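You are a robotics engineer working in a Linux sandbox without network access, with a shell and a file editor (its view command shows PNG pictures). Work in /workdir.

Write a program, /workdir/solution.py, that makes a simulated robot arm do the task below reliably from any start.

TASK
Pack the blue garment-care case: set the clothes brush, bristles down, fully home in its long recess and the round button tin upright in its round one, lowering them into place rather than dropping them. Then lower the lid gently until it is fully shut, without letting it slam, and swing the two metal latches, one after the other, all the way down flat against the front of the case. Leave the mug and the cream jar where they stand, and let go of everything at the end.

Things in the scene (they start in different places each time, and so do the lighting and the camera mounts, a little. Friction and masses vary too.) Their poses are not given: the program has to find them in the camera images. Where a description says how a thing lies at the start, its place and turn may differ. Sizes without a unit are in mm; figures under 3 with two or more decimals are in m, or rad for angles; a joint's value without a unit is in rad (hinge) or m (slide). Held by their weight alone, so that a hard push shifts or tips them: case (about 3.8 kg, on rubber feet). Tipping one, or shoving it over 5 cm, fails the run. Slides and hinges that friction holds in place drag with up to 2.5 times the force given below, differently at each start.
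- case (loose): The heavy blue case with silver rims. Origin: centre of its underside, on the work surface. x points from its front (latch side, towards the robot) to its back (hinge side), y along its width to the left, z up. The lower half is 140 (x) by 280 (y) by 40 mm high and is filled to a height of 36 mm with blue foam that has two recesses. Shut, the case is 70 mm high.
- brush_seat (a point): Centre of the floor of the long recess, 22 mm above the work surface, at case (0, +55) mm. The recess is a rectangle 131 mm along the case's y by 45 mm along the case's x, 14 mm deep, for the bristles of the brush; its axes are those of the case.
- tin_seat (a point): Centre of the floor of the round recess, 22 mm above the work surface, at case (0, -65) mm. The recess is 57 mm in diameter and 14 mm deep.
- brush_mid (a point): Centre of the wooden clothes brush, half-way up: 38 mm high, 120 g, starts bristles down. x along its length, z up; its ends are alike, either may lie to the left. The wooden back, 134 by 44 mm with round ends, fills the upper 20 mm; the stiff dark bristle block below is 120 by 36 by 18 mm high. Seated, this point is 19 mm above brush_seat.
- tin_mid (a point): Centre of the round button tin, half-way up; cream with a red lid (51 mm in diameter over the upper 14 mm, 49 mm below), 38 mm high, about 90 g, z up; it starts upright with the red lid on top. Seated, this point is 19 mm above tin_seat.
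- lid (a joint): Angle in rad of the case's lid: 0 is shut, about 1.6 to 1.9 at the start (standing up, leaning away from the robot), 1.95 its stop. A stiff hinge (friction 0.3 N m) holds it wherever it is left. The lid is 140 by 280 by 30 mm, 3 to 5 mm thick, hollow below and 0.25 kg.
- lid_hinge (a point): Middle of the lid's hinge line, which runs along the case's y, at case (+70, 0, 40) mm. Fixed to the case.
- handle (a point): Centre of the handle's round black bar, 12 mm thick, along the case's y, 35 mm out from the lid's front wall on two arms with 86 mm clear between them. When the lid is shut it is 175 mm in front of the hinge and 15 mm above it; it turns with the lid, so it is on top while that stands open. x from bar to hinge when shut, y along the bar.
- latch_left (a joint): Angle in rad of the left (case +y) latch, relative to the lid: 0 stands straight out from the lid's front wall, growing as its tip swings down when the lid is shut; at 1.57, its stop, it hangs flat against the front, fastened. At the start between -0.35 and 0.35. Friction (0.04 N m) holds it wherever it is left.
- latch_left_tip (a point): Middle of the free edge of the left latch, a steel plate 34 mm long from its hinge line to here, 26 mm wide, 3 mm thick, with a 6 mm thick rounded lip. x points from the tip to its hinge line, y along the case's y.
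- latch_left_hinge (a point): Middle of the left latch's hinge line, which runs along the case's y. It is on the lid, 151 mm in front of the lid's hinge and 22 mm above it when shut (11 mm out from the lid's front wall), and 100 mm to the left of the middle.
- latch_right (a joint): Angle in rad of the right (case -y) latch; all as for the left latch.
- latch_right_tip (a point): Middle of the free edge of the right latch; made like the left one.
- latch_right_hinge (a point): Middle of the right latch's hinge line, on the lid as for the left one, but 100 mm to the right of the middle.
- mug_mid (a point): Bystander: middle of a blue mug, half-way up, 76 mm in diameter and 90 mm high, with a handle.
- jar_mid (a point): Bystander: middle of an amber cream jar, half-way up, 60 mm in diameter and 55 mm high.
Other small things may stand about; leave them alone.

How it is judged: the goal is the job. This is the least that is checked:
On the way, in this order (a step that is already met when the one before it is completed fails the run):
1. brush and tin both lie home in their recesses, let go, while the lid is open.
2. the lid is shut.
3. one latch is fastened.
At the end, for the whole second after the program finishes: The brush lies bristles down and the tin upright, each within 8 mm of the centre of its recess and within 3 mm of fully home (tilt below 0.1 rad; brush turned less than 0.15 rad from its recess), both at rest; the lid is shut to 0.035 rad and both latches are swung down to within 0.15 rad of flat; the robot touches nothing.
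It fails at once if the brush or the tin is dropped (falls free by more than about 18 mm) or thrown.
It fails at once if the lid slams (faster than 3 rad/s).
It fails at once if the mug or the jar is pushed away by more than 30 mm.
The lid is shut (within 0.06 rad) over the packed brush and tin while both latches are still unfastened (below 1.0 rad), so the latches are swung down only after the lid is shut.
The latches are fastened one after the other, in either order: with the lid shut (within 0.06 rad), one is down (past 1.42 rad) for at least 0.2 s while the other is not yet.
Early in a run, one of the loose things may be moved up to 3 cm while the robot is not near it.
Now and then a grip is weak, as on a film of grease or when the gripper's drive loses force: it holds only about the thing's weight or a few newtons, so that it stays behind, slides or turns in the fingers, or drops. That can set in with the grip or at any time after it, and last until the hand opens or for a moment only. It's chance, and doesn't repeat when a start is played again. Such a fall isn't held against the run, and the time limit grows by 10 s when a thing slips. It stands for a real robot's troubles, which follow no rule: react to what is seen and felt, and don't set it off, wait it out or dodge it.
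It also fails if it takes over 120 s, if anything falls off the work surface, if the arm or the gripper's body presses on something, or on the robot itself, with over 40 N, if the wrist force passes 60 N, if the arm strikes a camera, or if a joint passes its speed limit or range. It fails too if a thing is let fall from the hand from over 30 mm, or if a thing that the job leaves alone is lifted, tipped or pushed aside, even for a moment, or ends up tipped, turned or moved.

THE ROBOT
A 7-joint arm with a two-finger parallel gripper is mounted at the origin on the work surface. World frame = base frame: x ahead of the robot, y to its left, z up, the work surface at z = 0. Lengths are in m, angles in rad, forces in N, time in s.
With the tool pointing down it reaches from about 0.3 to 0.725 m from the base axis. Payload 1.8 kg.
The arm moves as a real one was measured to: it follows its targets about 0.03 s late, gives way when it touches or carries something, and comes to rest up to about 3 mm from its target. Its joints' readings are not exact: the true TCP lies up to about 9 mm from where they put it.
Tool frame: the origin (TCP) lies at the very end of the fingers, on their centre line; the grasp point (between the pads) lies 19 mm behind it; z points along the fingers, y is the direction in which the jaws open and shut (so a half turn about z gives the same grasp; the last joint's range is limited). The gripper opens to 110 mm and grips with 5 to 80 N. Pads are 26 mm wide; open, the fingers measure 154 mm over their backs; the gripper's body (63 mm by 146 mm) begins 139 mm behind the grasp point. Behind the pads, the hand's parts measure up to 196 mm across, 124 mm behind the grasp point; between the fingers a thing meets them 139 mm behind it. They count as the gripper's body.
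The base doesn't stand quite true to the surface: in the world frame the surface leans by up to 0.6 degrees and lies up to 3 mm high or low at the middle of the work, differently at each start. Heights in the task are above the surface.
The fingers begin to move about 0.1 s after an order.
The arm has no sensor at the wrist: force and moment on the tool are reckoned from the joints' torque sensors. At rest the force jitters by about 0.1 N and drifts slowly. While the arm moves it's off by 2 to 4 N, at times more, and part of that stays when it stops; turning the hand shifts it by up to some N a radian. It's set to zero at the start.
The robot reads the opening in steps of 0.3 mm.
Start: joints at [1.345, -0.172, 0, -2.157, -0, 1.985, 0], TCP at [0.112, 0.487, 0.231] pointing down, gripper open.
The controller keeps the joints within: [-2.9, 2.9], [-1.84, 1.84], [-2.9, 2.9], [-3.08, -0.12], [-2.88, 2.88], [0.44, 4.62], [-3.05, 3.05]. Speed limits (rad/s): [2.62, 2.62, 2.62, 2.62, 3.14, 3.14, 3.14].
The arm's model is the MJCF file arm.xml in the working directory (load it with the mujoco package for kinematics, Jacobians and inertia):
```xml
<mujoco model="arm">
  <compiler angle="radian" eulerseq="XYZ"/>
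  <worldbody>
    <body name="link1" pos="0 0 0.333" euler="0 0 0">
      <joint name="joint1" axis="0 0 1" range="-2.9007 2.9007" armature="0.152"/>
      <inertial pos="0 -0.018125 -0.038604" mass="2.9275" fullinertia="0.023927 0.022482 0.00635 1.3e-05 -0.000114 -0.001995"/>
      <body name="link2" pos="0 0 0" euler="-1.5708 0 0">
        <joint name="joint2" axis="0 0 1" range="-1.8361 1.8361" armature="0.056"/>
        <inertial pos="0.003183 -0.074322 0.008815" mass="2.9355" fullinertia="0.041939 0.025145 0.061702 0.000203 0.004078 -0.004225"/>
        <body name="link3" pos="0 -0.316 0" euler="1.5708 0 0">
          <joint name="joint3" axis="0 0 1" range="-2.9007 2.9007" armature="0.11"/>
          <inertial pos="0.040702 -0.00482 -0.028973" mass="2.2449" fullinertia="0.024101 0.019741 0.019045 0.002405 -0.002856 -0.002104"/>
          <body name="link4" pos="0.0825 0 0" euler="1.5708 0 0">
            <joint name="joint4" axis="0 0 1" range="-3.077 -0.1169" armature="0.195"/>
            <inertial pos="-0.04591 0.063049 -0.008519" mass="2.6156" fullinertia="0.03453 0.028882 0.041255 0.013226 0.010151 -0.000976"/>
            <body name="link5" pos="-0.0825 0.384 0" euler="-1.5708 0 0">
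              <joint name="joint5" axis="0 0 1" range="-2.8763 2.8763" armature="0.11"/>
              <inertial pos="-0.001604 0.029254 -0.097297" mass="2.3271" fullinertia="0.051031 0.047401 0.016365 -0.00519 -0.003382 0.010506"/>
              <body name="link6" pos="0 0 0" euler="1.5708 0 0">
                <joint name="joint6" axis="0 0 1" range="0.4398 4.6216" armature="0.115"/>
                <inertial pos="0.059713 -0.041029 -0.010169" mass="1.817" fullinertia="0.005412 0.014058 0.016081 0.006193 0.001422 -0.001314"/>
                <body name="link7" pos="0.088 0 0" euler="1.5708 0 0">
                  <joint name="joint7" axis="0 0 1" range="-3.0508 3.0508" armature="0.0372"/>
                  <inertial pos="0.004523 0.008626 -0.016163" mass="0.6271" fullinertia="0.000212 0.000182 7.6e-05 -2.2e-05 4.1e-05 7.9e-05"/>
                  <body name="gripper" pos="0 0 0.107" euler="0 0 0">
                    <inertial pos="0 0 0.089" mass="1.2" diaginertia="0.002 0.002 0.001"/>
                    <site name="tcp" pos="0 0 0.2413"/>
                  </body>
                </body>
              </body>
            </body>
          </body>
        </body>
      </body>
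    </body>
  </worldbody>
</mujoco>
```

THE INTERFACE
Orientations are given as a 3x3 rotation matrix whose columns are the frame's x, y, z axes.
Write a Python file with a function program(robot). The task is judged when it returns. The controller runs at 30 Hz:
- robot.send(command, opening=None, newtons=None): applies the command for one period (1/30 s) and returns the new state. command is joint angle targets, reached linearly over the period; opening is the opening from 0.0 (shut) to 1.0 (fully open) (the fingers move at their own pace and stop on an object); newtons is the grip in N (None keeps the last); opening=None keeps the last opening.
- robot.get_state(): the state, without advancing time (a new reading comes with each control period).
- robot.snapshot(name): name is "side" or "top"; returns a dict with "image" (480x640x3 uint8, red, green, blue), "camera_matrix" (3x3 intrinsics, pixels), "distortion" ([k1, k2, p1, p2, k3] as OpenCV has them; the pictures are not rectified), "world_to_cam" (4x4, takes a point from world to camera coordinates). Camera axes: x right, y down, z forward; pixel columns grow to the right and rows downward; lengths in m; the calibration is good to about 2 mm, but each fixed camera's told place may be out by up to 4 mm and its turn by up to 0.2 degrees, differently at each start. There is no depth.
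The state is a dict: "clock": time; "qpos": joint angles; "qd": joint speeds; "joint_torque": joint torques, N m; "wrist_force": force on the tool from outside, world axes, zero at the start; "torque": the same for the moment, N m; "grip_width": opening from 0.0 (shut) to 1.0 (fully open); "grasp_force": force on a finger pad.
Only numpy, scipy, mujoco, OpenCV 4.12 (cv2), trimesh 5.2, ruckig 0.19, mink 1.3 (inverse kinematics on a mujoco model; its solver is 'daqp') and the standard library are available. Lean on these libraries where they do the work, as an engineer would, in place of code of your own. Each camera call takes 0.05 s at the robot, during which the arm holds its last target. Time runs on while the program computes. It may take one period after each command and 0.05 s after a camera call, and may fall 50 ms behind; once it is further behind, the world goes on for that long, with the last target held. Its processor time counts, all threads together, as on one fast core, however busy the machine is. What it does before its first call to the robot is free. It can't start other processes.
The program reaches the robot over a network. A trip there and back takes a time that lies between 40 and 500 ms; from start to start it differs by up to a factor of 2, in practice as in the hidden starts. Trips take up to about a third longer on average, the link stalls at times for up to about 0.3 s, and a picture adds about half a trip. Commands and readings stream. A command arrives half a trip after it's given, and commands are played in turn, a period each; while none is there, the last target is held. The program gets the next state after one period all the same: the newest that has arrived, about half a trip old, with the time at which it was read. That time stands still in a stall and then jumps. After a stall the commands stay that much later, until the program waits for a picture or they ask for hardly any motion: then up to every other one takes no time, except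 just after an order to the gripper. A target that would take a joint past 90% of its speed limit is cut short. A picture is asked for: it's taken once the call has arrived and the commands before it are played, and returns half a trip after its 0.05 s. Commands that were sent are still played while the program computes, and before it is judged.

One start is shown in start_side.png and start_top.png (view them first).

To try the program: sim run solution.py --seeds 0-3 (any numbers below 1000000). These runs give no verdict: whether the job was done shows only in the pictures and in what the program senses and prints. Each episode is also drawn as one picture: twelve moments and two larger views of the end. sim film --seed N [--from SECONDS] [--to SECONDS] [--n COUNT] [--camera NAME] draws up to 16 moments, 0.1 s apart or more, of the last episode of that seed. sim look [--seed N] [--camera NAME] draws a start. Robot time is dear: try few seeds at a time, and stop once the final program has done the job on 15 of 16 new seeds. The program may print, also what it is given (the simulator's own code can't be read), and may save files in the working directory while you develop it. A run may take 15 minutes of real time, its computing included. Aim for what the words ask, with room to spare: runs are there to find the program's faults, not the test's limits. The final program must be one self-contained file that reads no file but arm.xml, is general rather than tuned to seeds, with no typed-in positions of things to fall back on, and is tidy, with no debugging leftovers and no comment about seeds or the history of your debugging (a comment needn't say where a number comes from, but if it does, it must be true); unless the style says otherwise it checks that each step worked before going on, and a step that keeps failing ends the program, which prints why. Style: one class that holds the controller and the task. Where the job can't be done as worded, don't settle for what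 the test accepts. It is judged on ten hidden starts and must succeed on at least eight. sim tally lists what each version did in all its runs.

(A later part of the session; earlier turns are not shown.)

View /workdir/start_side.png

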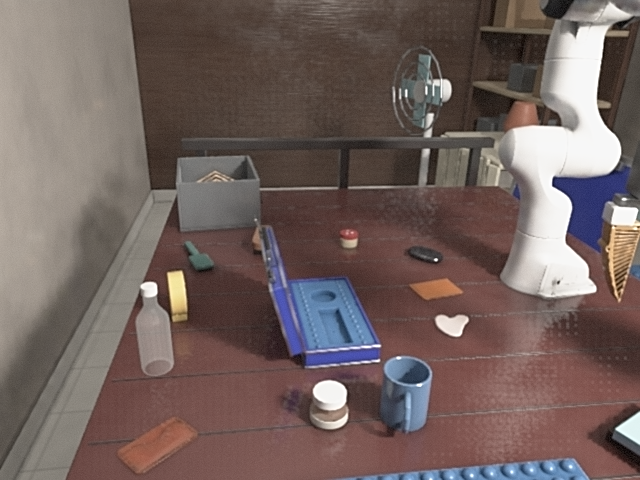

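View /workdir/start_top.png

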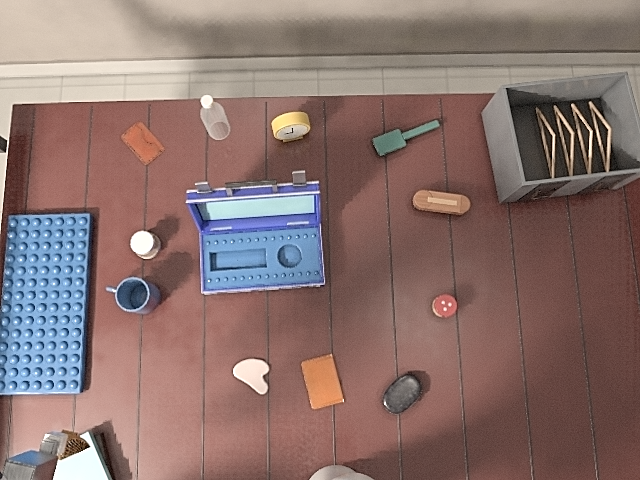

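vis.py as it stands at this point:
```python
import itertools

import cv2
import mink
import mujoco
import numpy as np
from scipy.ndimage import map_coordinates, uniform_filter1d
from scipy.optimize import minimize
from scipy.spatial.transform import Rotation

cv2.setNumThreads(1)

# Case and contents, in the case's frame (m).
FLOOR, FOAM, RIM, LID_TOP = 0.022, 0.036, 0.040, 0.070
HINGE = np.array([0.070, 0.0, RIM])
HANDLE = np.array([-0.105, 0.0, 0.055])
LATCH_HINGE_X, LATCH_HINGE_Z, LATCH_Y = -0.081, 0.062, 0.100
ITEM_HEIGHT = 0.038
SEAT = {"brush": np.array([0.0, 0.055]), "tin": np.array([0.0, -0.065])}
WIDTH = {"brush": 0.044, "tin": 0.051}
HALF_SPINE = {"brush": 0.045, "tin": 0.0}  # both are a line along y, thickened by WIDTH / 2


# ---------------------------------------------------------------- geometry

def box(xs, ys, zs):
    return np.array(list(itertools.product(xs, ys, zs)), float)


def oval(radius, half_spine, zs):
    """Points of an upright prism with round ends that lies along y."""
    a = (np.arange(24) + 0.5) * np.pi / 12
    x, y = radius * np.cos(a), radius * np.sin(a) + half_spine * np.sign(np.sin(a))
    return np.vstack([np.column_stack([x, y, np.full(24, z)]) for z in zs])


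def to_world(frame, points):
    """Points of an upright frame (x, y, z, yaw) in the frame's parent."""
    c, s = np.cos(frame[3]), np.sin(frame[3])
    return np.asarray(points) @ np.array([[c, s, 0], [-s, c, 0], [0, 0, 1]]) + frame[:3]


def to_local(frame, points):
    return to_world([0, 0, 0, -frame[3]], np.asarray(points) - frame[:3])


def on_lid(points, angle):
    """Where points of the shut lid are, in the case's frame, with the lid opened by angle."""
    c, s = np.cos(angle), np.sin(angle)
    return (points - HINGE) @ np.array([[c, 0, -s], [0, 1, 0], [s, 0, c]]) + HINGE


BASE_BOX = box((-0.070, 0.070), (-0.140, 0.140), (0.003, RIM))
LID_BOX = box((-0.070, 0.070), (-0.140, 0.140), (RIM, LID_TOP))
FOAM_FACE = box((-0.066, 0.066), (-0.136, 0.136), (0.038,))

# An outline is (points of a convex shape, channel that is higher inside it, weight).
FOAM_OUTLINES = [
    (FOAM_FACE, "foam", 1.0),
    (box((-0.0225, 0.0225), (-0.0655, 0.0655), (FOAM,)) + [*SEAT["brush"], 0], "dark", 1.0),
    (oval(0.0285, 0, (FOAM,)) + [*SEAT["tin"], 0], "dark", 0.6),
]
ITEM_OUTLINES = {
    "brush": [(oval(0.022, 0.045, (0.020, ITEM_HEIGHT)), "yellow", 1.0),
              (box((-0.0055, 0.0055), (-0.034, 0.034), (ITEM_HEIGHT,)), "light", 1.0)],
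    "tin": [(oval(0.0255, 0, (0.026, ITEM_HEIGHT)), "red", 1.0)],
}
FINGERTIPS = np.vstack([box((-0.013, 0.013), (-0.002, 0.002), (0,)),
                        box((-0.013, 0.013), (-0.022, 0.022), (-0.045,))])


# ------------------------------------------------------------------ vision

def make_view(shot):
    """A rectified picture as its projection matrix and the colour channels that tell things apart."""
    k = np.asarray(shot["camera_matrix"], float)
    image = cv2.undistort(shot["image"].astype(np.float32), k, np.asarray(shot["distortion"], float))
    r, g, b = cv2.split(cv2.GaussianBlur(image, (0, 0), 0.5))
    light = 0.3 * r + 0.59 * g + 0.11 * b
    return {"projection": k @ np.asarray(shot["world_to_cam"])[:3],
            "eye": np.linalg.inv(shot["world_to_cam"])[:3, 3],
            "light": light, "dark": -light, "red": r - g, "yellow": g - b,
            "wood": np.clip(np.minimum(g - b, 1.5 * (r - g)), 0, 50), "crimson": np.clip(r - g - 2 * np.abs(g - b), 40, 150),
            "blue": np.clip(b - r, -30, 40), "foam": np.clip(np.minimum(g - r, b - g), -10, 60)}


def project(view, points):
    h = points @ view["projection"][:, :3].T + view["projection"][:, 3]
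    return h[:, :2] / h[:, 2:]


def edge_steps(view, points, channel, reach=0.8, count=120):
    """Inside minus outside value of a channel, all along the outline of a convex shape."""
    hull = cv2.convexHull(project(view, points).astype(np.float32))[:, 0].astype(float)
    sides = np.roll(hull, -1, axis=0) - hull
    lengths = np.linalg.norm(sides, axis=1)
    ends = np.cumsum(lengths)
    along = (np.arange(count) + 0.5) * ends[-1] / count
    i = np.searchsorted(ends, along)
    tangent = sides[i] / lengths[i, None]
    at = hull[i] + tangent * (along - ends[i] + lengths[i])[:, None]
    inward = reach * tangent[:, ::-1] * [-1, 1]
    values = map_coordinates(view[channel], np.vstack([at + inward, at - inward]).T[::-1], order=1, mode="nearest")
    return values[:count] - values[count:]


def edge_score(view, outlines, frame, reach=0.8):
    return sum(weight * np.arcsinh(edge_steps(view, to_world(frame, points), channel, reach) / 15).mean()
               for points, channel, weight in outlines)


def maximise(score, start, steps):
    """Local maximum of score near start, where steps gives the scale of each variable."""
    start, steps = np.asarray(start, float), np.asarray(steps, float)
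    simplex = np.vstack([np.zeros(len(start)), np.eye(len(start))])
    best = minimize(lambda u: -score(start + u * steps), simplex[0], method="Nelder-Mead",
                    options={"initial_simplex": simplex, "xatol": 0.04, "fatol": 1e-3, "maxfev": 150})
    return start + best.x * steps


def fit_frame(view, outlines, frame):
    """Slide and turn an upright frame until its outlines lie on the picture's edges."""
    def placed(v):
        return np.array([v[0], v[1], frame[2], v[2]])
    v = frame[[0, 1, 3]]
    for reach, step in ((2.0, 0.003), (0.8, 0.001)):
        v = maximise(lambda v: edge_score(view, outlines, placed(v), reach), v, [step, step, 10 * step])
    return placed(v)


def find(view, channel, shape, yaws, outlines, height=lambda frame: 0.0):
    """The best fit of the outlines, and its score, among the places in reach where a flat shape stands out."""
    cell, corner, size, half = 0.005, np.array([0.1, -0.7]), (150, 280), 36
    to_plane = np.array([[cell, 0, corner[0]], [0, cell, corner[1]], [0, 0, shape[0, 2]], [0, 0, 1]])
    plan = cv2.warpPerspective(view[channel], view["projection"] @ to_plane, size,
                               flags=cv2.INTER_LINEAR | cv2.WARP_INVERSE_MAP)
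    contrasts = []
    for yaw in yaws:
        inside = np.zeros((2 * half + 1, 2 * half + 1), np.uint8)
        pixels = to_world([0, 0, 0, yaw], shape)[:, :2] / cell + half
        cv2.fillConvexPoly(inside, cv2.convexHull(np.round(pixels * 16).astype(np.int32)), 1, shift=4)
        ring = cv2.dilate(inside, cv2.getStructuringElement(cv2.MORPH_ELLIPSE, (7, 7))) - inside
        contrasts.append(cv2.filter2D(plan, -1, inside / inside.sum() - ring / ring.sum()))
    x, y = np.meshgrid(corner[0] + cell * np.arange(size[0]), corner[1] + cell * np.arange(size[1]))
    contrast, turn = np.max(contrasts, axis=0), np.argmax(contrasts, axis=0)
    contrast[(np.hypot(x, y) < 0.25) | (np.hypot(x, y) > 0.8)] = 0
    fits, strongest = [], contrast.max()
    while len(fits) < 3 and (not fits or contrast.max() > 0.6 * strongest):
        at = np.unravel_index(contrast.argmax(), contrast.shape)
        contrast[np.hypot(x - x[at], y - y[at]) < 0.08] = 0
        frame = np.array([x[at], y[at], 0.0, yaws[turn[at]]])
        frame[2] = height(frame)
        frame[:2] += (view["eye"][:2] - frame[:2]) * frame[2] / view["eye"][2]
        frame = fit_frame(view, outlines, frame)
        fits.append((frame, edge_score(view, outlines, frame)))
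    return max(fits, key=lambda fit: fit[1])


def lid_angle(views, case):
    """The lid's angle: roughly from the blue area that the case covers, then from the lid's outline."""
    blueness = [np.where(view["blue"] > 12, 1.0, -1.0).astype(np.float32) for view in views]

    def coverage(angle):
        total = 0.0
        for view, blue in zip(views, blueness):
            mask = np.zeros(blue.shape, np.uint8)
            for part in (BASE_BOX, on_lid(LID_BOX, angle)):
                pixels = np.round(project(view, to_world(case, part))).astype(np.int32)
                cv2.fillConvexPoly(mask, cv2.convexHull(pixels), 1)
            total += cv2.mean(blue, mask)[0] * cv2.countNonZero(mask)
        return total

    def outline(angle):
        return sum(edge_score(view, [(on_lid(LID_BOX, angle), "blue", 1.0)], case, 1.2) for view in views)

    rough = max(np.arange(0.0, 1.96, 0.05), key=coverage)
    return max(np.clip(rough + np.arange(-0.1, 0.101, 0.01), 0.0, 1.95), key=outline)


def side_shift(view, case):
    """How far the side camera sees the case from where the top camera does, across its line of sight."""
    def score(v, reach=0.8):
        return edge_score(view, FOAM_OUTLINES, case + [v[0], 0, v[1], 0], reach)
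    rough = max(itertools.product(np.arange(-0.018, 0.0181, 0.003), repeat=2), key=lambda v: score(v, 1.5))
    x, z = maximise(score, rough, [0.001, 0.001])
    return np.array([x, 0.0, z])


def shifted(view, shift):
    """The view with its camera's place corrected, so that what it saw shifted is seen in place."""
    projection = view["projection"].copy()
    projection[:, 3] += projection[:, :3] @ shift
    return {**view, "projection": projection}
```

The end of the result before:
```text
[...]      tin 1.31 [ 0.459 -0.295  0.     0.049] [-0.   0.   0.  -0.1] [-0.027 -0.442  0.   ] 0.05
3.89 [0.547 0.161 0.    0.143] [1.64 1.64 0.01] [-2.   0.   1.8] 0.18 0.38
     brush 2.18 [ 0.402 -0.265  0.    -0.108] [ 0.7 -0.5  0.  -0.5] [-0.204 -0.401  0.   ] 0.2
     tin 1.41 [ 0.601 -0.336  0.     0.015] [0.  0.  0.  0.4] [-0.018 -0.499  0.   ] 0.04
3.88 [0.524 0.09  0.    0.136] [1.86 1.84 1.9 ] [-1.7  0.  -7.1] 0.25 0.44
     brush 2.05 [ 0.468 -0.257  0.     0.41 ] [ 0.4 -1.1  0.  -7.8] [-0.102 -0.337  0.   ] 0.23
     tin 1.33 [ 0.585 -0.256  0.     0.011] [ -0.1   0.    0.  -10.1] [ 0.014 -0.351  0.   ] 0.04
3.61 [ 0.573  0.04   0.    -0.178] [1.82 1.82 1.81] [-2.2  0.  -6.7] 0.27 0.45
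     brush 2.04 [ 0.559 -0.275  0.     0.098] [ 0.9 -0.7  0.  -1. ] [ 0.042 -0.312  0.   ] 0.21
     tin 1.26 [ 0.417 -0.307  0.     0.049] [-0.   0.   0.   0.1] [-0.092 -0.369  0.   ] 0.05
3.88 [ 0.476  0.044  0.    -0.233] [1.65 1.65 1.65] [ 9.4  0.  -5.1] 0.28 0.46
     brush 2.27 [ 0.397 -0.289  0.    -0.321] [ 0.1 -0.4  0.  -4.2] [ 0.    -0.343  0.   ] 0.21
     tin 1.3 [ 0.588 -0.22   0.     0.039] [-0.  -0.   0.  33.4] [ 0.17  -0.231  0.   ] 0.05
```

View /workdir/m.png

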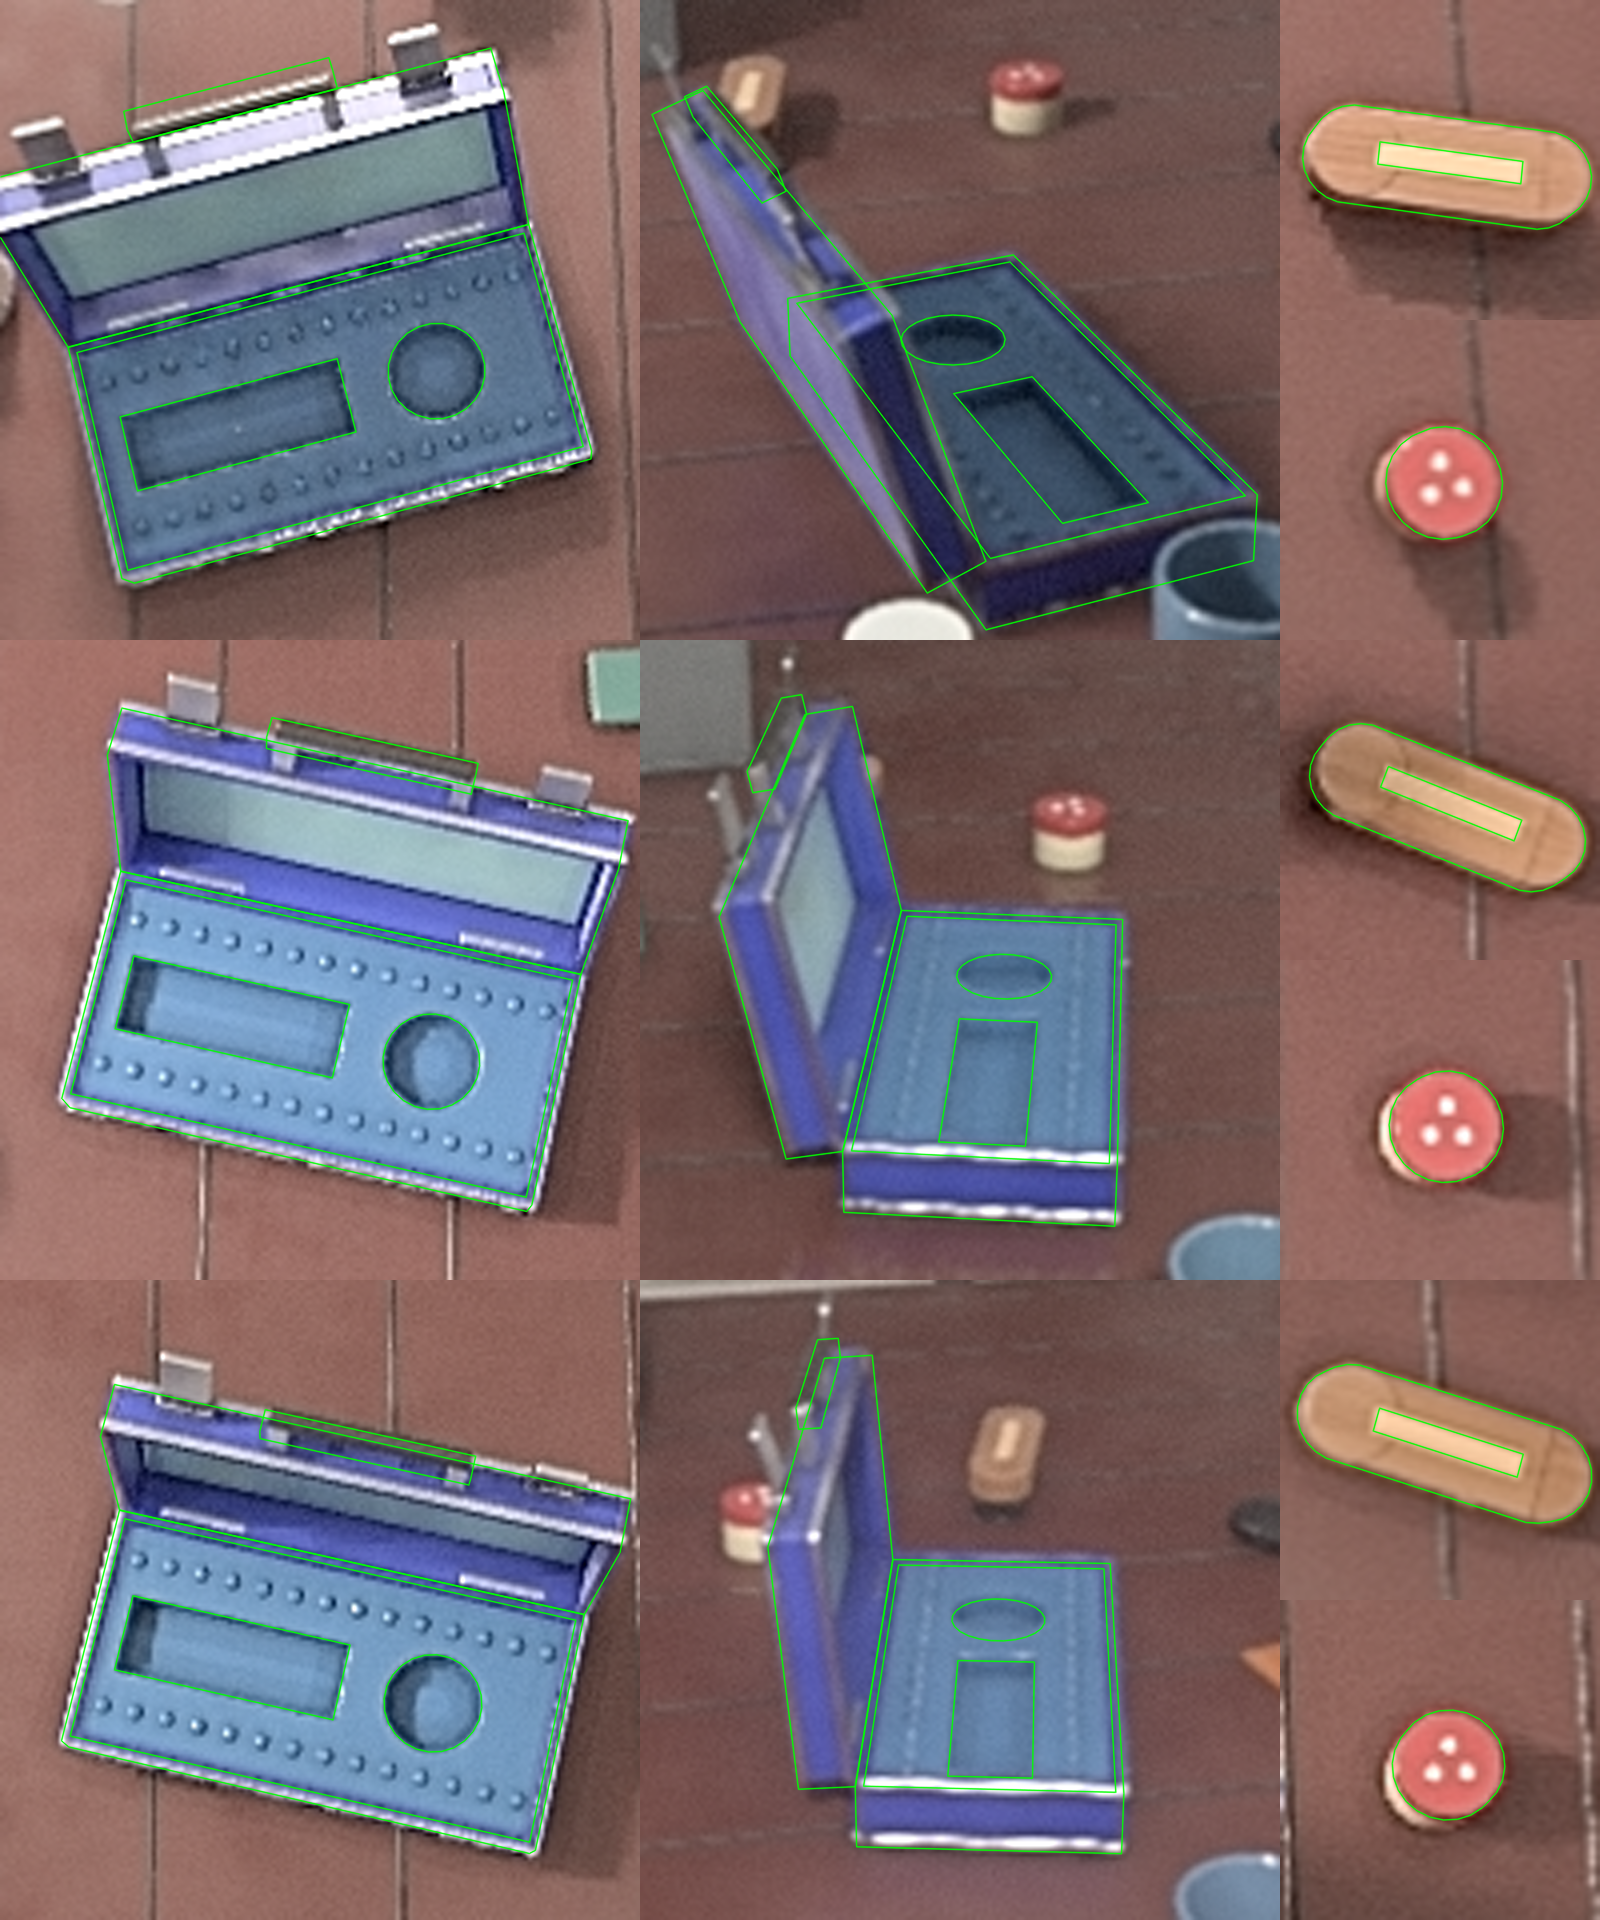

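```bash
cd /workdir; sed -i 's/view\["blue"\] > 12/view["blue"] > 7/' vis.py; cat > ctl.py <<'E'


# -------------------------------------------------------------- hand poses
# A pose is (x, y, z, yaw, lean x, lean y): the TCP, the hand's turn about the vertical (0: jaws
# along y), and the horizontal vector, in rad, towards which the fingers swing from straight down.

def pose(point, yaw, lean=0.0, heading=0.0):
    return np.array([*point, yaw, lean * np.cos(heading), lean * np.sin(heading)])


def raised(hand, height):
    return hand + [0, 0, height, 0, 0, 0]


def rotation(hand):
    turn = Rotation.from_rotvec([hand[5], -hand[4], 0]) * Rotation.from_rotvec([0, 0, hand[3]])
    return turn.as_matrix() * [1, -1, -1]


def possible_lean(point, wanted):
    """As much of an outward lean as the elbow can fold for."""
    return float(np.clip((np.hypot(*point[:2]) - 0.305) / 0.348, 0.0, wanted))


def wrapped(angle):
    """The angle modulo a half turn, nearest to zero."""
    return (angle + np.pi / 2) % np.pi - np.pi / 2


def distance_to_box(points, centre, half_sizes):
    return np.linalg.norm(np.maximum(np.abs(points[:, :2] - centre) - half_sizes, 0), axis=1).min()


class CasePacker:
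    """Packs the case, shuts it and latches it.

    All places are those of the top camera; self.offset leads from there to the arm's own readings.
    """

    def __init__(self, robot):
        self.robot = robot
        model = mujoco.MjModel.from_xml_path("arm.xml")
        self.solver, self.sensed = mink.Configuration(model), mink.Configuration(model)
        self.reach_task = mink.FrameTask("tcp", "site", position_cost=1.0, orientation_cost=0.3)
        self.elbow_task = mink.PostureTask(model, cost=[0, 0, 0.004, 0, 0.002, 0, 0])
        self.elbow_task.set_target(np.zeros(7))
        self.limits = [mink.ConfigurationLimit(model, min_distance_from_limits=0.03)]
        self.offset = np.zeros(3)
        self.trip = 0.5
        self.case, self.lid, self.items, self.side_shift = None, None, {}, None

        self.state = robot.get_state()
        self.joints = np.array(self.state["qpos"])
        start = self.tcp().rotation().as_matrix()
        self.target = pose(self.position(), np.arctan2(start[1, 0], start[0, 0]))

    # ---------------------------------------------------------- controller

    def say(self, text):
        print(f"{self.state['clock']:6.1f} s  {text}")

    def tcp(self):
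        self.sensed.update(np.asarray(self.state["qpos"]))
        return self.sensed.get_transform_frame_to_world("tcp", "site")

    def position(self):
        return self.tcp().translation() - self.offset

    def force(self):
        return np.array(self.state["wrist_force"])

    def gap(self):
        return self.state["grip_width"] * MAX_GAP

    def step(self, gap=None, newtons=None):
        self.state = self.robot.send(self.joints, None if gap is None else gap / MAX_GAP, newtons)

    def solve(self, joints, hand):
        goal = mink.SE3.from_rotation_and_translation(mink.SO3.from_matrix(rotation(hand)), hand[:3] + self.offset)
        self.reach_task.set_target(goal)
        self.solver.update(joints)
        for _ in range(2):
            self.solver.integrate_inplace(mink.solve_ik(self.solver, [self.reach_task, self.elbow_task], 1.0, "daqp",
                                                        damping=1e-4, limits=self.limits), 1.0)
        if np.linalg.norm(self.reach_task.compute_error(self.solver)[:3]) > 0.004:
            raise RuntimeError(f"the arm cannot reach {hand[:3].round(3)}")
        return self.solver.q.copy()

    def move(self, *waypoints, speed=0.3, ease=0.35, until=None):
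        """Go through the waypoints with rounded corners. True if until() cut the move short."""
        poses = np.array([self.target, *waypoints])
        legs = np.diff(poses, axis=0)
        times = np.cumsum([0, *np.max([np.linalg.norm(legs[:, :3], axis=1) / speed, np.abs(legs[:, 3]) / 1.1,
                                       np.linalg.norm(legs[:, 4:], axis=1) / 0.45], axis=0) + 1e-6])
        window = 2 * round(ease * RATE / 2) + 1
        ticks = np.arange(-window + 1, np.ceil(times[-1] * RATE) + window) / RATE
        path = np.column_stack([np.interp(ticks, times, column) for column in poses.T])
        for _ in range(2):
            path = uniform_filter1d(path, window, axis=0, mode="nearest")
        for hand in path[1:]:
            joints = self.solve(self.joints, hand)
            while np.abs(joints - self.joints).max() > MAX_JOINT_STEP:
                self.joints = self.joints + (joints - self.joints) * MAX_JOINT_STEP / np.abs(joints - self.joints).max()
                self.step()
            self.joints, self.target = joints, hand
            self.step()
            if until is not None and until():
                return True
        return False

    def settle(self, extra=0.0, until=None):
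        """Hold until the readings show the arm at rest after its last command. True if until() came first."""
        due = self.state["clock"] + self.trip + 0.1 + extra
        while self.state["clock"] < due or (np.abs(self.state["qd"]).max() > 0.015 and self.state["clock"] < due + 0.8):
            self.step()
            if until is not None and until():
                return True
        return False

    def arrive(self, *waypoints, speed=0.3):
        """Move and come to rest. Returns what to add to nearby targets to make up for the arm's droop."""
        self.move(*waypoints, speed=speed)
        self.settle()
        return pose(np.clip(self.target[:3] - self.position(), -0.003, 0.003), 0.0)

    def feel(self, goal, newtons, speed=0.010):
        """From rest, creep to the goal until something pushes back. True if it did; the arm then leans on it lightly."""
        start, free = self.target, self.force()
        way = (goal - start) / np.linalg.norm((goal - start)[:3])

        def resisted():
            return (free - self.force()) @ way[:3] > newtons

        if not (self.move(goal, speed=speed, ease=0.07, until=resisted) or self.settle(until=resisted)):
            return False
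        contact = start + way * ((self.position() - start[:3]) @ way[:3])
        self.move(contact + way * newtons / STIFFNESS, speed=0.04, ease=0.07)
        self.settle()
        return True

    def set_gap(self, gap, newtons=None):
        """Open or close the fingers and wait until they have stopped."""
        self.step(gap, newtons)
        self.settle(0.1)
        for _ in range(12):
            before = self.gap()
            for _ in range(4):
                self.step()
            if abs(self.gap() - before) < 0.0005:
                break

    # ---------------------------------------------------------- perception

    def picture(self, camera):
        view = make_view(self.robot.snapshot(camera))
        return view if camera == "top" or self.side_shift is None else shifted(view, self.side_shift)

    def over_case(self, x, y, z, turn=0.0, lean=0.0):
        """A hand pose given in the case's frame, leaning towards the case's back."""
        point = to_world(self.case, [x, y, z])
        return pose(point, self.case[3] + turn, possible_lean(point, lean), self.case[3])

    def stand_back(self):
        """Take the hand out of both cameras' way: up from where it is, then back towards the base."""
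        rest = pose(REST, np.pi / 2)
        up = raised(self.target, max(0.0, CLEAR_HEIGHT - self.target[2]))
        self.move(up, *self.way_round_lid(up), rest)

    def way_round_lid(self, hand):
        """A waypoint, if one is needed, between the front of the case and a hand pose beside it."""
        x, y, z = to_local(self.case, hand[:3])
        if y > -0.14 or x < -0.06:
            return []
        return [np.array([*to_world(self.case, [-0.08, min(y, -0.22), z]), *hand[3:]])]

    def find_case(self, top):
        case, score = find(top, "foam", FOAM_FACE, np.arange(-0.8, 0.81, 0.08), FOAM_OUTLINES)
        if score < 1.0:
            raise RuntimeError("the open case is not to be seen")
        self.case = case

    def ground_under(self, name, frame):
        """The height on which an item stands at this place."""
        x, y, _ = to_local(self.case, frame[:3])
        if abs(x) > 0.075 or abs(y) > 0.145:
            return 0.0
        return float(np.interp(np.linalg.norm([x, y] - SEAT[name]), [0.010, 0.030], [FLOOR, FOAM]))

    def find_items(self, top):
        """Where the brush and the tin stand upright; None for one that does not."""
        for name, channel, yaws, least in (("brush", "wood", np.arange(-1.5, 1.6, 0.15), 1.3),
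                                           ("tin", "crimson", [0.0], 0.8)):
            shape = oval(WIDTH[name] / 2, HALF_SPINE[name], (ITEM_HEIGHT,))
            frame, score = find(top, channel, shape, yaws, ITEM_OUTLINES[name], lambda f: self.ground_under(name, f))
            self.items[name] = frame if score > least else None

    def calibrate(self):
        """Show both cameras the fingertips against the foam, to learn where the arm really is."""
        self.step(0.0, GRIP)
        asked = self.robot.get_state()["clock"]
        shot = self.robot.snapshot("top")
        self.step()
        self.trip = float(np.clip((self.state["clock"] - asked) / 1.2, 0.1, 0.7))
        top = make_view(shot)
        self.find_case(top)

        for _ in range(TRIES):
            point = to_world(self.case, [-0.015, 0.05, 0.085])
            heading = np.arctan2(point[1], point[0])
            sight = np.arctan2(np.hypot(*point[:2]) - np.hypot(*top["eye"][:2]), top["eye"][2])
            shown = pose(point, heading, possible_lean(point, sight + 0.34), heading)
            self.arrive(pose(to_world(self.case, [-0.09, 0.07, 0.19]), heading, 0.1, heading), shown, speed=0.35)
            hand_views = [make_view(self.robot.snapshot(camera)) for camera in ("top", "side")]
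            tcp = self.tcp()
            self.stand_back()
            side, top = make_view(self.robot.snapshot("side")), self.picture("top")
            self.find_case(top)
            self.side_shift = side_shift(side, self.case)
            views = [hand_views[0], shifted(hand_views[1], self.side_shift)]
            error, score = fingertip_error(views, FINGERTIPS @ tcp.rotation().as_matrix().T + tcp.translation())
            if score > 0.5 and np.abs(self.side_shift).max() < 0.017:
                self.offset = -error
                self.target = self.target + pose(error, 0.0)
                self.lid = lid_angle([top, shifted(side, self.side_shift)], self.case)
                self.say(f"the fingertips are {(error * 1000).round(1)} mm from their reading")
                return top
        raise RuntimeError("the fingertips could not be found in the pictures")

    # ------------------------------------------------------------- packing

    def seat_error(self, name):
        """An item's place and turn relative to its recess."""
        frame = self.items[name]
        turn = wrapped(frame[3] - self.case[3]) if name == "brush" else 0.0
        return to_local(self.case, frame[:3])[:2] - SEAT[name], turn

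    def looks_home(self, name):
        if self.items[name] is None:
            return False
        shift, turn = self.seat_error(name)
        return np.linalg.norm(shift) < 0.0075 and abs(turn) < 0.1

    def lid_lean(self, gap):
        """The lean that keeps the finger mounts off a steep lid while the jaws work across the case."""
        room = 0.068 - 0.140 * np.cos(self.lid) - (gap / 2 + MOUNT_WIDTH)
        return float(np.clip((0.010 - room) / 0.125, 0.0, 0.08))

    def plan_grasp(self, name):
        """The merit, hand yaw and jaw gap of the grasp that best clears the case and the other item."""
        item, other_name = self.items[name], "tin" if name == "brush" else "brush"
        other = self.items[other_name]
        across = self.case[3] + np.pi / 2
        yaws = [across + wrapped(item[3] - self.case[3])] if name == "brush" else across - np.arange(-3, 5) * np.pi / 8
        options = []
        for yaw, margin in itertools.product(yaws, (0.032, 0.020, 0.012)):
            if np.arctan2(item[1], item[0]) - yaw < -2.9:
                yaw -= np.pi
            gap, hand = WIDTH[name] + margin, [*item[:3], yaw]
            tips = to_world(hand, box((-0.013, 0, 0.013), np.outer([-1, 1], [gap / 2, gap / 2 + 0.011]).ravel(), (0,)))
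            top = to_world(hand, np.vstack([box((-0.032, 0.032), (-0.073, 0.073), (0,)),
                                            box((-0.016, 0.016), np.array([-1, 1]) * (gap / 2 + MOUNT_WIDTH), (0,))]))
            room = [0.012, distance_to_box(to_local(self.case, top), [0.12 - 0.12 * np.cos(self.lid), 0], [0.05, 0.142])]
            if item[2] == 0:
                room.append(distance_to_box(to_local(self.case, tips), [0, 0], [0.073, 0.143]))
            if other is not None:
                room.append(distance_to_box(to_local(other, tips), [0, 0], [0, HALF_SPINE[other_name]])
                            - WIDTH[other_name] / 2)
            merit = min(room) + 0.1 * margin * (min(room) > 0) - 0.001 * abs(yaw - across) - 0.001 * margin
            options.append((merit + 0.005 * (name == "brush"), yaw, gap))
        return max(options)

    def holding(self, name):
        return abs(self.gap() - WIDTH[name]) < 0.007

    def pick(self, name):
        """Grip and lift an item. Returns where its base is in the tool frame, or None if the grasp failed."""
        item = self.items[name]
        _, yaw, gap = self.plan_grasp(name)
        grasp = pose(item[:3] + [0, 0, GRASP_HEIGHT], yaw)
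        above = pose([*item[:2], CLEAR_HEIGHT], yaw)
        self.step(gap)
        droop = self.arrive(*self.way_round_lid(above), above, raised(grasp, 0.028))
        if self.feel(grasp + droop, 7.0, speed=0.035):
            self.say(f"the fingers met something on the way down to the {name}")
            return None
        self.set_gap(0.0, GRIP)
        if not self.holding(name) or self.state["grasp_force"] < GRIP / 2:
            self.say(f"no firm grip on the {name}")
            self.set_gap(gap)
            return None
        base = rotation(grasp).T @ (item[:3] - self.position()) * [1, 0, 1]
        self.move(pose([*grasp[:2], self.carry_height(name)], yaw), speed=0.08, ease=0.25)
        self.case = self.recheck_case()
        if not self.holding(name):
            self.say(f"the {name} slipped as it was lifted")
            return None
        return base

    def carry_height(self, name):
        over_other = any(other != name and frame is not None and frame[2] > 0 and not
                         (name == "tin" and self.looks_home(other)) for other, frame in self.items.items())
        return (FOAM + ITEM_HEIGHT + 0.006 if over_other else RIM + 0.012) + GRASP_HEIGHT

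    def recheck_case(self):
        """The case's place, renewed if it has been moved since the last clear look."""
        top = self.picture("top")
        self.step()
        case, score = find(top, "foam", FOAM_FACE, self.case[3] + np.arange(-0.24, 0.25, 0.08), FOAM_OUTLINES)
        moved = np.linalg.norm(case[:2] - self.case[:2]) + 0.1 * abs(case[3] - self.case[3])
        return case if score > 2.0 and 0.003 < moved < 0.08 else self.case

    def place(self, name, base):
        """Lower a held item into its recess and let go. True if it was felt to reach the floor."""
        release_gap = WIDTH[name] + 0.010
        turn = np.pi / 2 if name == "brush" else 0.0
        seat = self.over_case(*SEAT[name], FLOOR, turn, self.lid_lean(release_gap) if name == "brush" else 0.0)
        if name == "brush" and self.target[3] - seat[3] < -np.pi / 2:
            seat[3] -= np.pi
        seat[:3] -= rotation(seat) @ base

        lift = self.target[2] - seat[2]
        x, y, _ = to_local(self.case, self.target[:3])
        entry = [pose(to_world(self.case, [-0.015, min(y + 0.1, -0.22), self.target[2]]), self.target[3])]
        near = raised(seat, lift) - pose(to_world([0, 0, 0, self.case[3]], [0.012, 0, 0]), 0.0)
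        self.move(*(entry if y < -0.22 and x > -0.015 else []), near, speed=0.18)
        seat = seat + self.arrive(raised(seat, FOAM - FLOOR + 0.009), speed=0.06)
        if not self.holding(name):
            self.say(f"the {name} slipped on the way to the case")
            return False

        def height_reached():
            self.feel(pose([*self.target[:2], seat[2] - 0.009], 0.0) + seat * [0, 0, 0, 1, 1, 1], 4.5)
            return self.position()[2] - seat[2]

        height = height_reached()
        self.say(f"the {name} touched down {height * 1000:.1f} mm above its seat")
        home = height < 0.007 and self.holding(name)
        self.set_gap(release_gap)
        self.move(raised(self.target, 0.03), speed=0.08, ease=0.15)
        return home

    def press(self, x, y, z, newtons):
        """Press shut fingers down on a point of the case. Returns how much higher than z they stop."""
        point = self.over_case(x, y, z)
        self.step(0.0, GRIP)
        point += self.arrive(pose([*point[:2], CLEAR_HEIGHT], point[3]), raised(point, 0.016)) * [1, 1, 0, 0, 0, 0]
        self.feel(raised(point, -0.009), newtons)
        height = self.position()[2] - z
        self.move(raised(point, 0.03), speed=0.1, ease=0.15)
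        return height

    def pack(self, top):
        felt_home, tries = dict.fromkeys(SEAT, False), dict.fromkeys(SEAT, 0)
        while True:
            self.find_items(top)
            for name in SEAT:
                if self.items[name] is None:
                    raise RuntimeError(f"the {name} is not to be seen upright")
                felt_home[name] = felt_home[name] and self.looks_home(name)
            left = [name for name in SEAT if not felt_home[name]]
            if not left:
                self.say("packed: " + ", ".join(f"{n} {(self.seat_error(n)[0] * 1000).round(1)} mm off" for n in SEAT))
                return
            name = max(left, key=self.plan_grasp)
            tries[name] += 1
            if tries[name] > TRIES + 1:
                raise RuntimeError(f"the {name} could not be seated")
            if self.looks_home(name):
                felt_home[name] = self.press(*SEAT[name], FLOOR + ITEM_HEIGHT, 5.0) < 0.004
            if not felt_home[name]:
                base = self.pick(name)
                felt_home[name] = base is not None and self.place(name, base)
            self.stand_back()
            top = self.picture("top")
            self.find_case(top)

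    # ----------------------------------------------------- lid and latches

    def at_handle(self, angle, back=0.0):
        """The pose that grips the handle's bar at this lid angle, or stands back from it along the fingers."""
        hand = self.over_case(*on_lid(HANDLE, angle), np.pi / 2, 0.25)
        hand[:3] += rotation(hand)[:, 2] * (0.013 - back)
        return hand

    def lower_lid(self):
        """Take the lid down by its handle."""
        over = self.at_handle(self.lid, 0.05)
        self.step(0.046 if self.lid > 0.8 else 0.030)
        self.move(pose([*self.target[:2], max(over[2], self.target[2])], over[3]), over)
        self.arrive(self.at_handle(self.lid), speed=0.08)
        self.set_gap(0.0, 12.0)
        if 0.006 < self.gap() < 0.018:
            free = self.force()
            arc = [self.at_handle(angle) for angle in np.linspace(self.lid, 0.06, 24)]
            jammed = self.move(*arc, speed=0.09, until=lambda: np.linalg.norm(self.force() - free) > 22)
            self.settle()
            if jammed:
                self.say("the lid resists")
            else:
                self.feel(raised(self.at_handle(0.0), -0.010), 5.0, speed=0.012)
        else:
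            self.say("the fingers missed the handle")
        self.set_gap(0.024)
        self.move(self.target - pose(0.04 * rotation(self.target)[:, 2], 0.0), speed=0.1, ease=0.15)

    def shut_lid(self):
        """Lower the lid, see that it is down and feel that it is shut. Returns the felt error in height."""
        for _ in range(TRIES):
            if self.lid > 0.15:
                self.lower_lid()
                self.stand_back()
                self.lid = lid_angle([self.picture("top"), self.picture("side")], self.case)
                self.say(f"the lid is seen at {self.lid:.2f} rad")
            if self.lid <= 0.15:
                height = self.press(-0.050, 0.06, LID_TOP, 6.0)
                self.say(f"the lid's top is felt {height * 1000:.1f} mm above its shut height")
                if abs(height) < 0.005:
                    return height
        raise RuntimeError("the lid does not shut")

    def at_latch(self, y, angle, rise, out=0.0):
        """The pose whose leading fingertip corner lies on a latch at this angle, or out in front of it."""
        x = LATCH_HINGE_X - LATCH_LEVER * np.cos(angle) - 0.0015 * np.sin(angle) - out
        z = LATCH_HINGE_Z - LATCH_LEVER * np.sin(angle) + 0.0015 * np.cos(angle) + rise
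        lean = possible_lean(to_world(self.case, [x - PAD_WIDTH / 2, y, z]), 0.2)
        hand = self.over_case(x, y, z, 0.0, lean)
        hand[:3] -= rotation(hand)[:, 0] * PAD_WIDTH / 2
        return hand

    def fasten(self, side, y, rise):
        """Sweep a latch down with the fingertips and push it against its stop."""
        self.step(0.006)
        for _ in range(TRIES):
            start, flat = raised(self.at_latch(y, 0.0, rise), 0.028), self.at_latch(y, np.pi / 2, rise)
            self.move(start, speed=0.2, ease=0.25)
            self.arrive(*[self.at_latch(y, angle, rise) for angle in np.linspace(0.0, 1.15, 8)], speed=0.04)
            stopped = self.feel(self.at_latch(y, np.pi / 2, rise, -0.010), 7.0, speed=0.008)
            short = (to_local(self.case, flat[:3]) - to_local(self.case, self.position()))[0]
            away = self.at_latch(y, np.pi / 2, rise, 0.018)
            self.move(away, raised(away, 0.055), speed=0.08, ease=0.15)
            self.say(f"the {side} latch stopped the fingers {short * 1000:.1f} mm short of flat" if stopped else
                     f"the {side} latch was not felt to stop")
            if stopped and abs(short) < 0.004:
                return
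        raise RuntimeError(f"the {side} latch does not go flat")

    def run(self):
        self.pack(self.calibrate())
        rise = self.shut_lid()
        self.fasten("left", LATCH_Y, rise)
        self.fasten("right", -LATCH_Y, rise)
        self.stand_back()
        self.settle()
        self.say("done")


def program(robot):
    packer = CasePacker(robot)
    try:
        packer.run()
    except RuntimeError as reason:
        packer.say(f"stopped: {reason}")
E
python - <<'E'
s=open('vis.py').read()
s=s.replace('''

# ---------------------------------------------------------------- geometry''','''
# Arm and hand.
RATE = 30
MAX_JOINT_STEP = 1.8 / RATE
STIFFNESS = 2500.0  # N/m at the TCP, roughly
MAX_GAP, PAD_WIDTH = 0.110, 0.026
MOUNT_WIDTH = 0.043  # how far a finger's mount stands out behind its pad

# Choices.
REST = (0.29, 0.0, 0.17)  # the hand hides nothing of the work from here
CLEAR_HEIGHT = 0.11  # fingertips pass over everything but the open lid
GRASP_HEIGHT = 0.021  # of the fingertips above an item's base: clear of the foam once it is seated
GRIP = 25.0
LATCH_LEVER = 0.022  # where a latch is pushed, from its hinge: short of its lip
TRIES = 3


# ---------------------------------------------------------------- geometry''')
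s+='''

def fingertip_error(views, tips):
    """The shift that lays the fingertips' outline on both pictures, and the poorer of the two scores."""
    def scores(shift, reach=1.0):
        return [edge_score(view, [(tips, "yellow", 1.0)], [*shift, 0.0], reach) for view in views]
    grid = np.arange(-0.012, 0.0121, 0.006)
    rough = max(itertools.product(grid, repeat=3), key=lambda shift: sum(scores(shift, 2.5)))
    rough = maximise(lambda shift: sum(scores(shift, 2.0)), rough, [0.003] * 3)
    best = maximise(lambda shift: sum(scores(shift)), rough, [0.001] * 3)
    return best, min(scores(best))
'''
open('solution.py','w').write(s+open('ctl.py').read())
E
cat > wrap.py <<'E'

import pickle as _pk, time as _tm, traceback as _tb
class _R:
    def __init__(s,r): s.r=r; s.log=[]; s.shots=[]; s.p=None
    def send(s,q,o=None,n=None):
        st=s.r.send(q,o,n); p=s.p
        s.log.append((st,np.array(q),o,None if p is None else p.target.copy(),None if p is None else p.offset.copy())); return st
    def get_state(s): return s.r.get_state()
    def snapshot(s,n):
        a=s.r.snapshot(n); s.shots.append((n,s.r.get_state(),a,None if s.p.case is None else s.p.case.copy())); return a
def program(robot):
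    r=_R(robot); p=CasePacker(r); r.p=p
    try: p.run()
    except RuntimeError as e: p.say(f'stopped: {e}')
    except Exception: print(_tb.format_exc())
    finally:
        try: r.snapshot('top'); r.snapshot('side')
        except BaseException: pass
        f='data/run_%d.pkl'%(_tm.time()*1000); print(f,'trip',round(p.trip,2),'case',p.case.round(3),'side',p.side_shift)
        _pk.dump((r.log,r.shots,dict(case=p.case,offset=p.offset,side=p.side_shift)),open(f,'wb'))
E
cat > fake.py <<'E'
# kinematic dry run for reach, joint range and speed, no physics
import sys,numpy as np,solution as S
class F:
    def __init__(s): s.q=np.array([1.345,-.172,0,-2.157,0,1.985,0]); s.t=0; s.g=1; s.Q=[]
    def get_state(s): return dict(clock=s.t,qpos=s.q,qd=np.zeros(7),wrist_force=np.zeros(3),grip_width=s.g,grasp_force=25)
    def send(s,q,o=None,n=None):
        s.q=q.copy(); s.t+=1/30; s.Q.append(s.q)
        if o is not None: s.g=max(o,s.w/.11)
        return s.get_state()
rng=np.random.default_rng(0)
for cx,cy,yw,lid in[(.45,.03,-.25,1.6),(.45,.03,.25,1.6),(.46,.2,.25,1.9),(.46,.2,-.25,1.9),(.62,.2,.25,1.92),(.62,.2,-.25,1.92),(.55,.1,0,1.75)]:
    f=F();f.w=0;p=S.CasePacker(f);p.case=np.array([cx,cy,0,yw]);p.lid=lid;p.trip=.3;p.say=lambda t:0
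    p.recheck_case=lambda:p.case
    p.items={'brush':np.array([rng.choice([.35,.64]),-.35,0,rng.choice([-.5,.5])]),'tin':np.array([.5,-.25,0,0])}
    T=[]
    try:
        pt=S.to_world(p.case,[-.015,.05,.085]);h=np.arctan2(pt[1],pt[0]);si=np.arctan2(np.hypot(*pt[:2])-.33,1.27)
        p.arrive(S.pose(S.to_world(p.case,[-.09,.07,.19]),h,.1,h),S.pose(pt,h,S.possible_lean(pt,si+.34),h));p.stand_back();T.append(f.t)
        for n in('brush','tin'):
            f.w=S.WIDTH[n];b=p.pick(n);p.place(n,b);p.items[n]=np.array([*S.to_world(p.case,[*S.SEAT[n],.022]),yw]);p.stand_back();T.append(f.t)
        f.w=.012;p.lower_lid();p.stand_back();T.append(f.t);p.press(-.05,.06,.07,6);p.feel0=p.feel
        def fe(g,*a,**k): p.feel0(g,*a,**k);p.move(g-S.pose(S.to_world([0,0,0,yw],[.01,0,0]),0));return True
        p.feel=fe;p.fasten('l',.1,0);p.fasten('r',-.1,0);p.stand_back();T.append(f.t)
    except RuntimeError as e: print(e)
    Q=np.array(f.Q);print(np.round(T),Q.min(0).round(2),Q.max(0).round(2),(np.abs(np.diff(Q,axis=0)).max(0)*30).round(1))
E
time python fake.py
```

```text
[ 5. 24. 42. 55. 81.] [-0.62 -0.86 -0.14 -3.04 -0.31  1.87 -2.72] [ 1.34  0.74  0.09 -1.37  0.05  3.06  0.97] [0.8 1.  0.3 1.3 0.4 1.2 1.4]
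[ 5. 23. 40. 53. 78.] [-0.64 -0.86 -0.12 -3.04 -0.1   1.87 -2.31] [ 1.34  0.74  0.08 -1.37  0.25  2.91  0.2 ] [0.9 1.  0.2 1.  0.3 1.3 1.4]
[ 5. 23. 40. 55. 80.] [-0.79 -0.86 -0.12 -2.99 -0.24  1.9  -2.29] [ 1.34  0.27  0.12 -2.04  0.08  3.14  0.68] [0.7 0.9 0.3 0.8 0.3 1.2 1.6]
[ 5. 24. 42. 56. 83.] [-0.83 -0.86 -0.13 -2.99 -0.49  1.9  -1.95] [ 1.34  0.27  0.11 -2.06  0.07  3.17  1.32] [0.9 0.9 0.3 0.9 0.6 1.1 1.5]
[ 6. 25. 42. 57. 83.] [-0.79 -0.85 -0.12 -2.85 -0.13  1.9  -2.86] [ 1.34  0.56  0.1  -1.34  0.1   3.25  0.38] [0.7 1.  0.4 1.  0.7 1.  1.5]
[ 6. 26. 43. 59. 85.] [-0.56 -0.85 -0.11 -2.85 -0.38  1.9  -2.65] [ 1.34  0.74  0.1  -1.37  0.11  3.26  1.04] [0.6 1.  0.5 1.3 0.8 1.  1.5]
[ 6. 24. 41. 55. 81.] [-0.59 -0.86 -0.1  -2.86 -0.24  1.88 -2.66] [ 1.34  0.74  0.08 -1.37  0.05  3.2   0.66] [0.7 1.  0.2 1.1 0.4 1.1 1.4]

real	0m14.615s
user	0m14.519s
sys	0m0.422s
```

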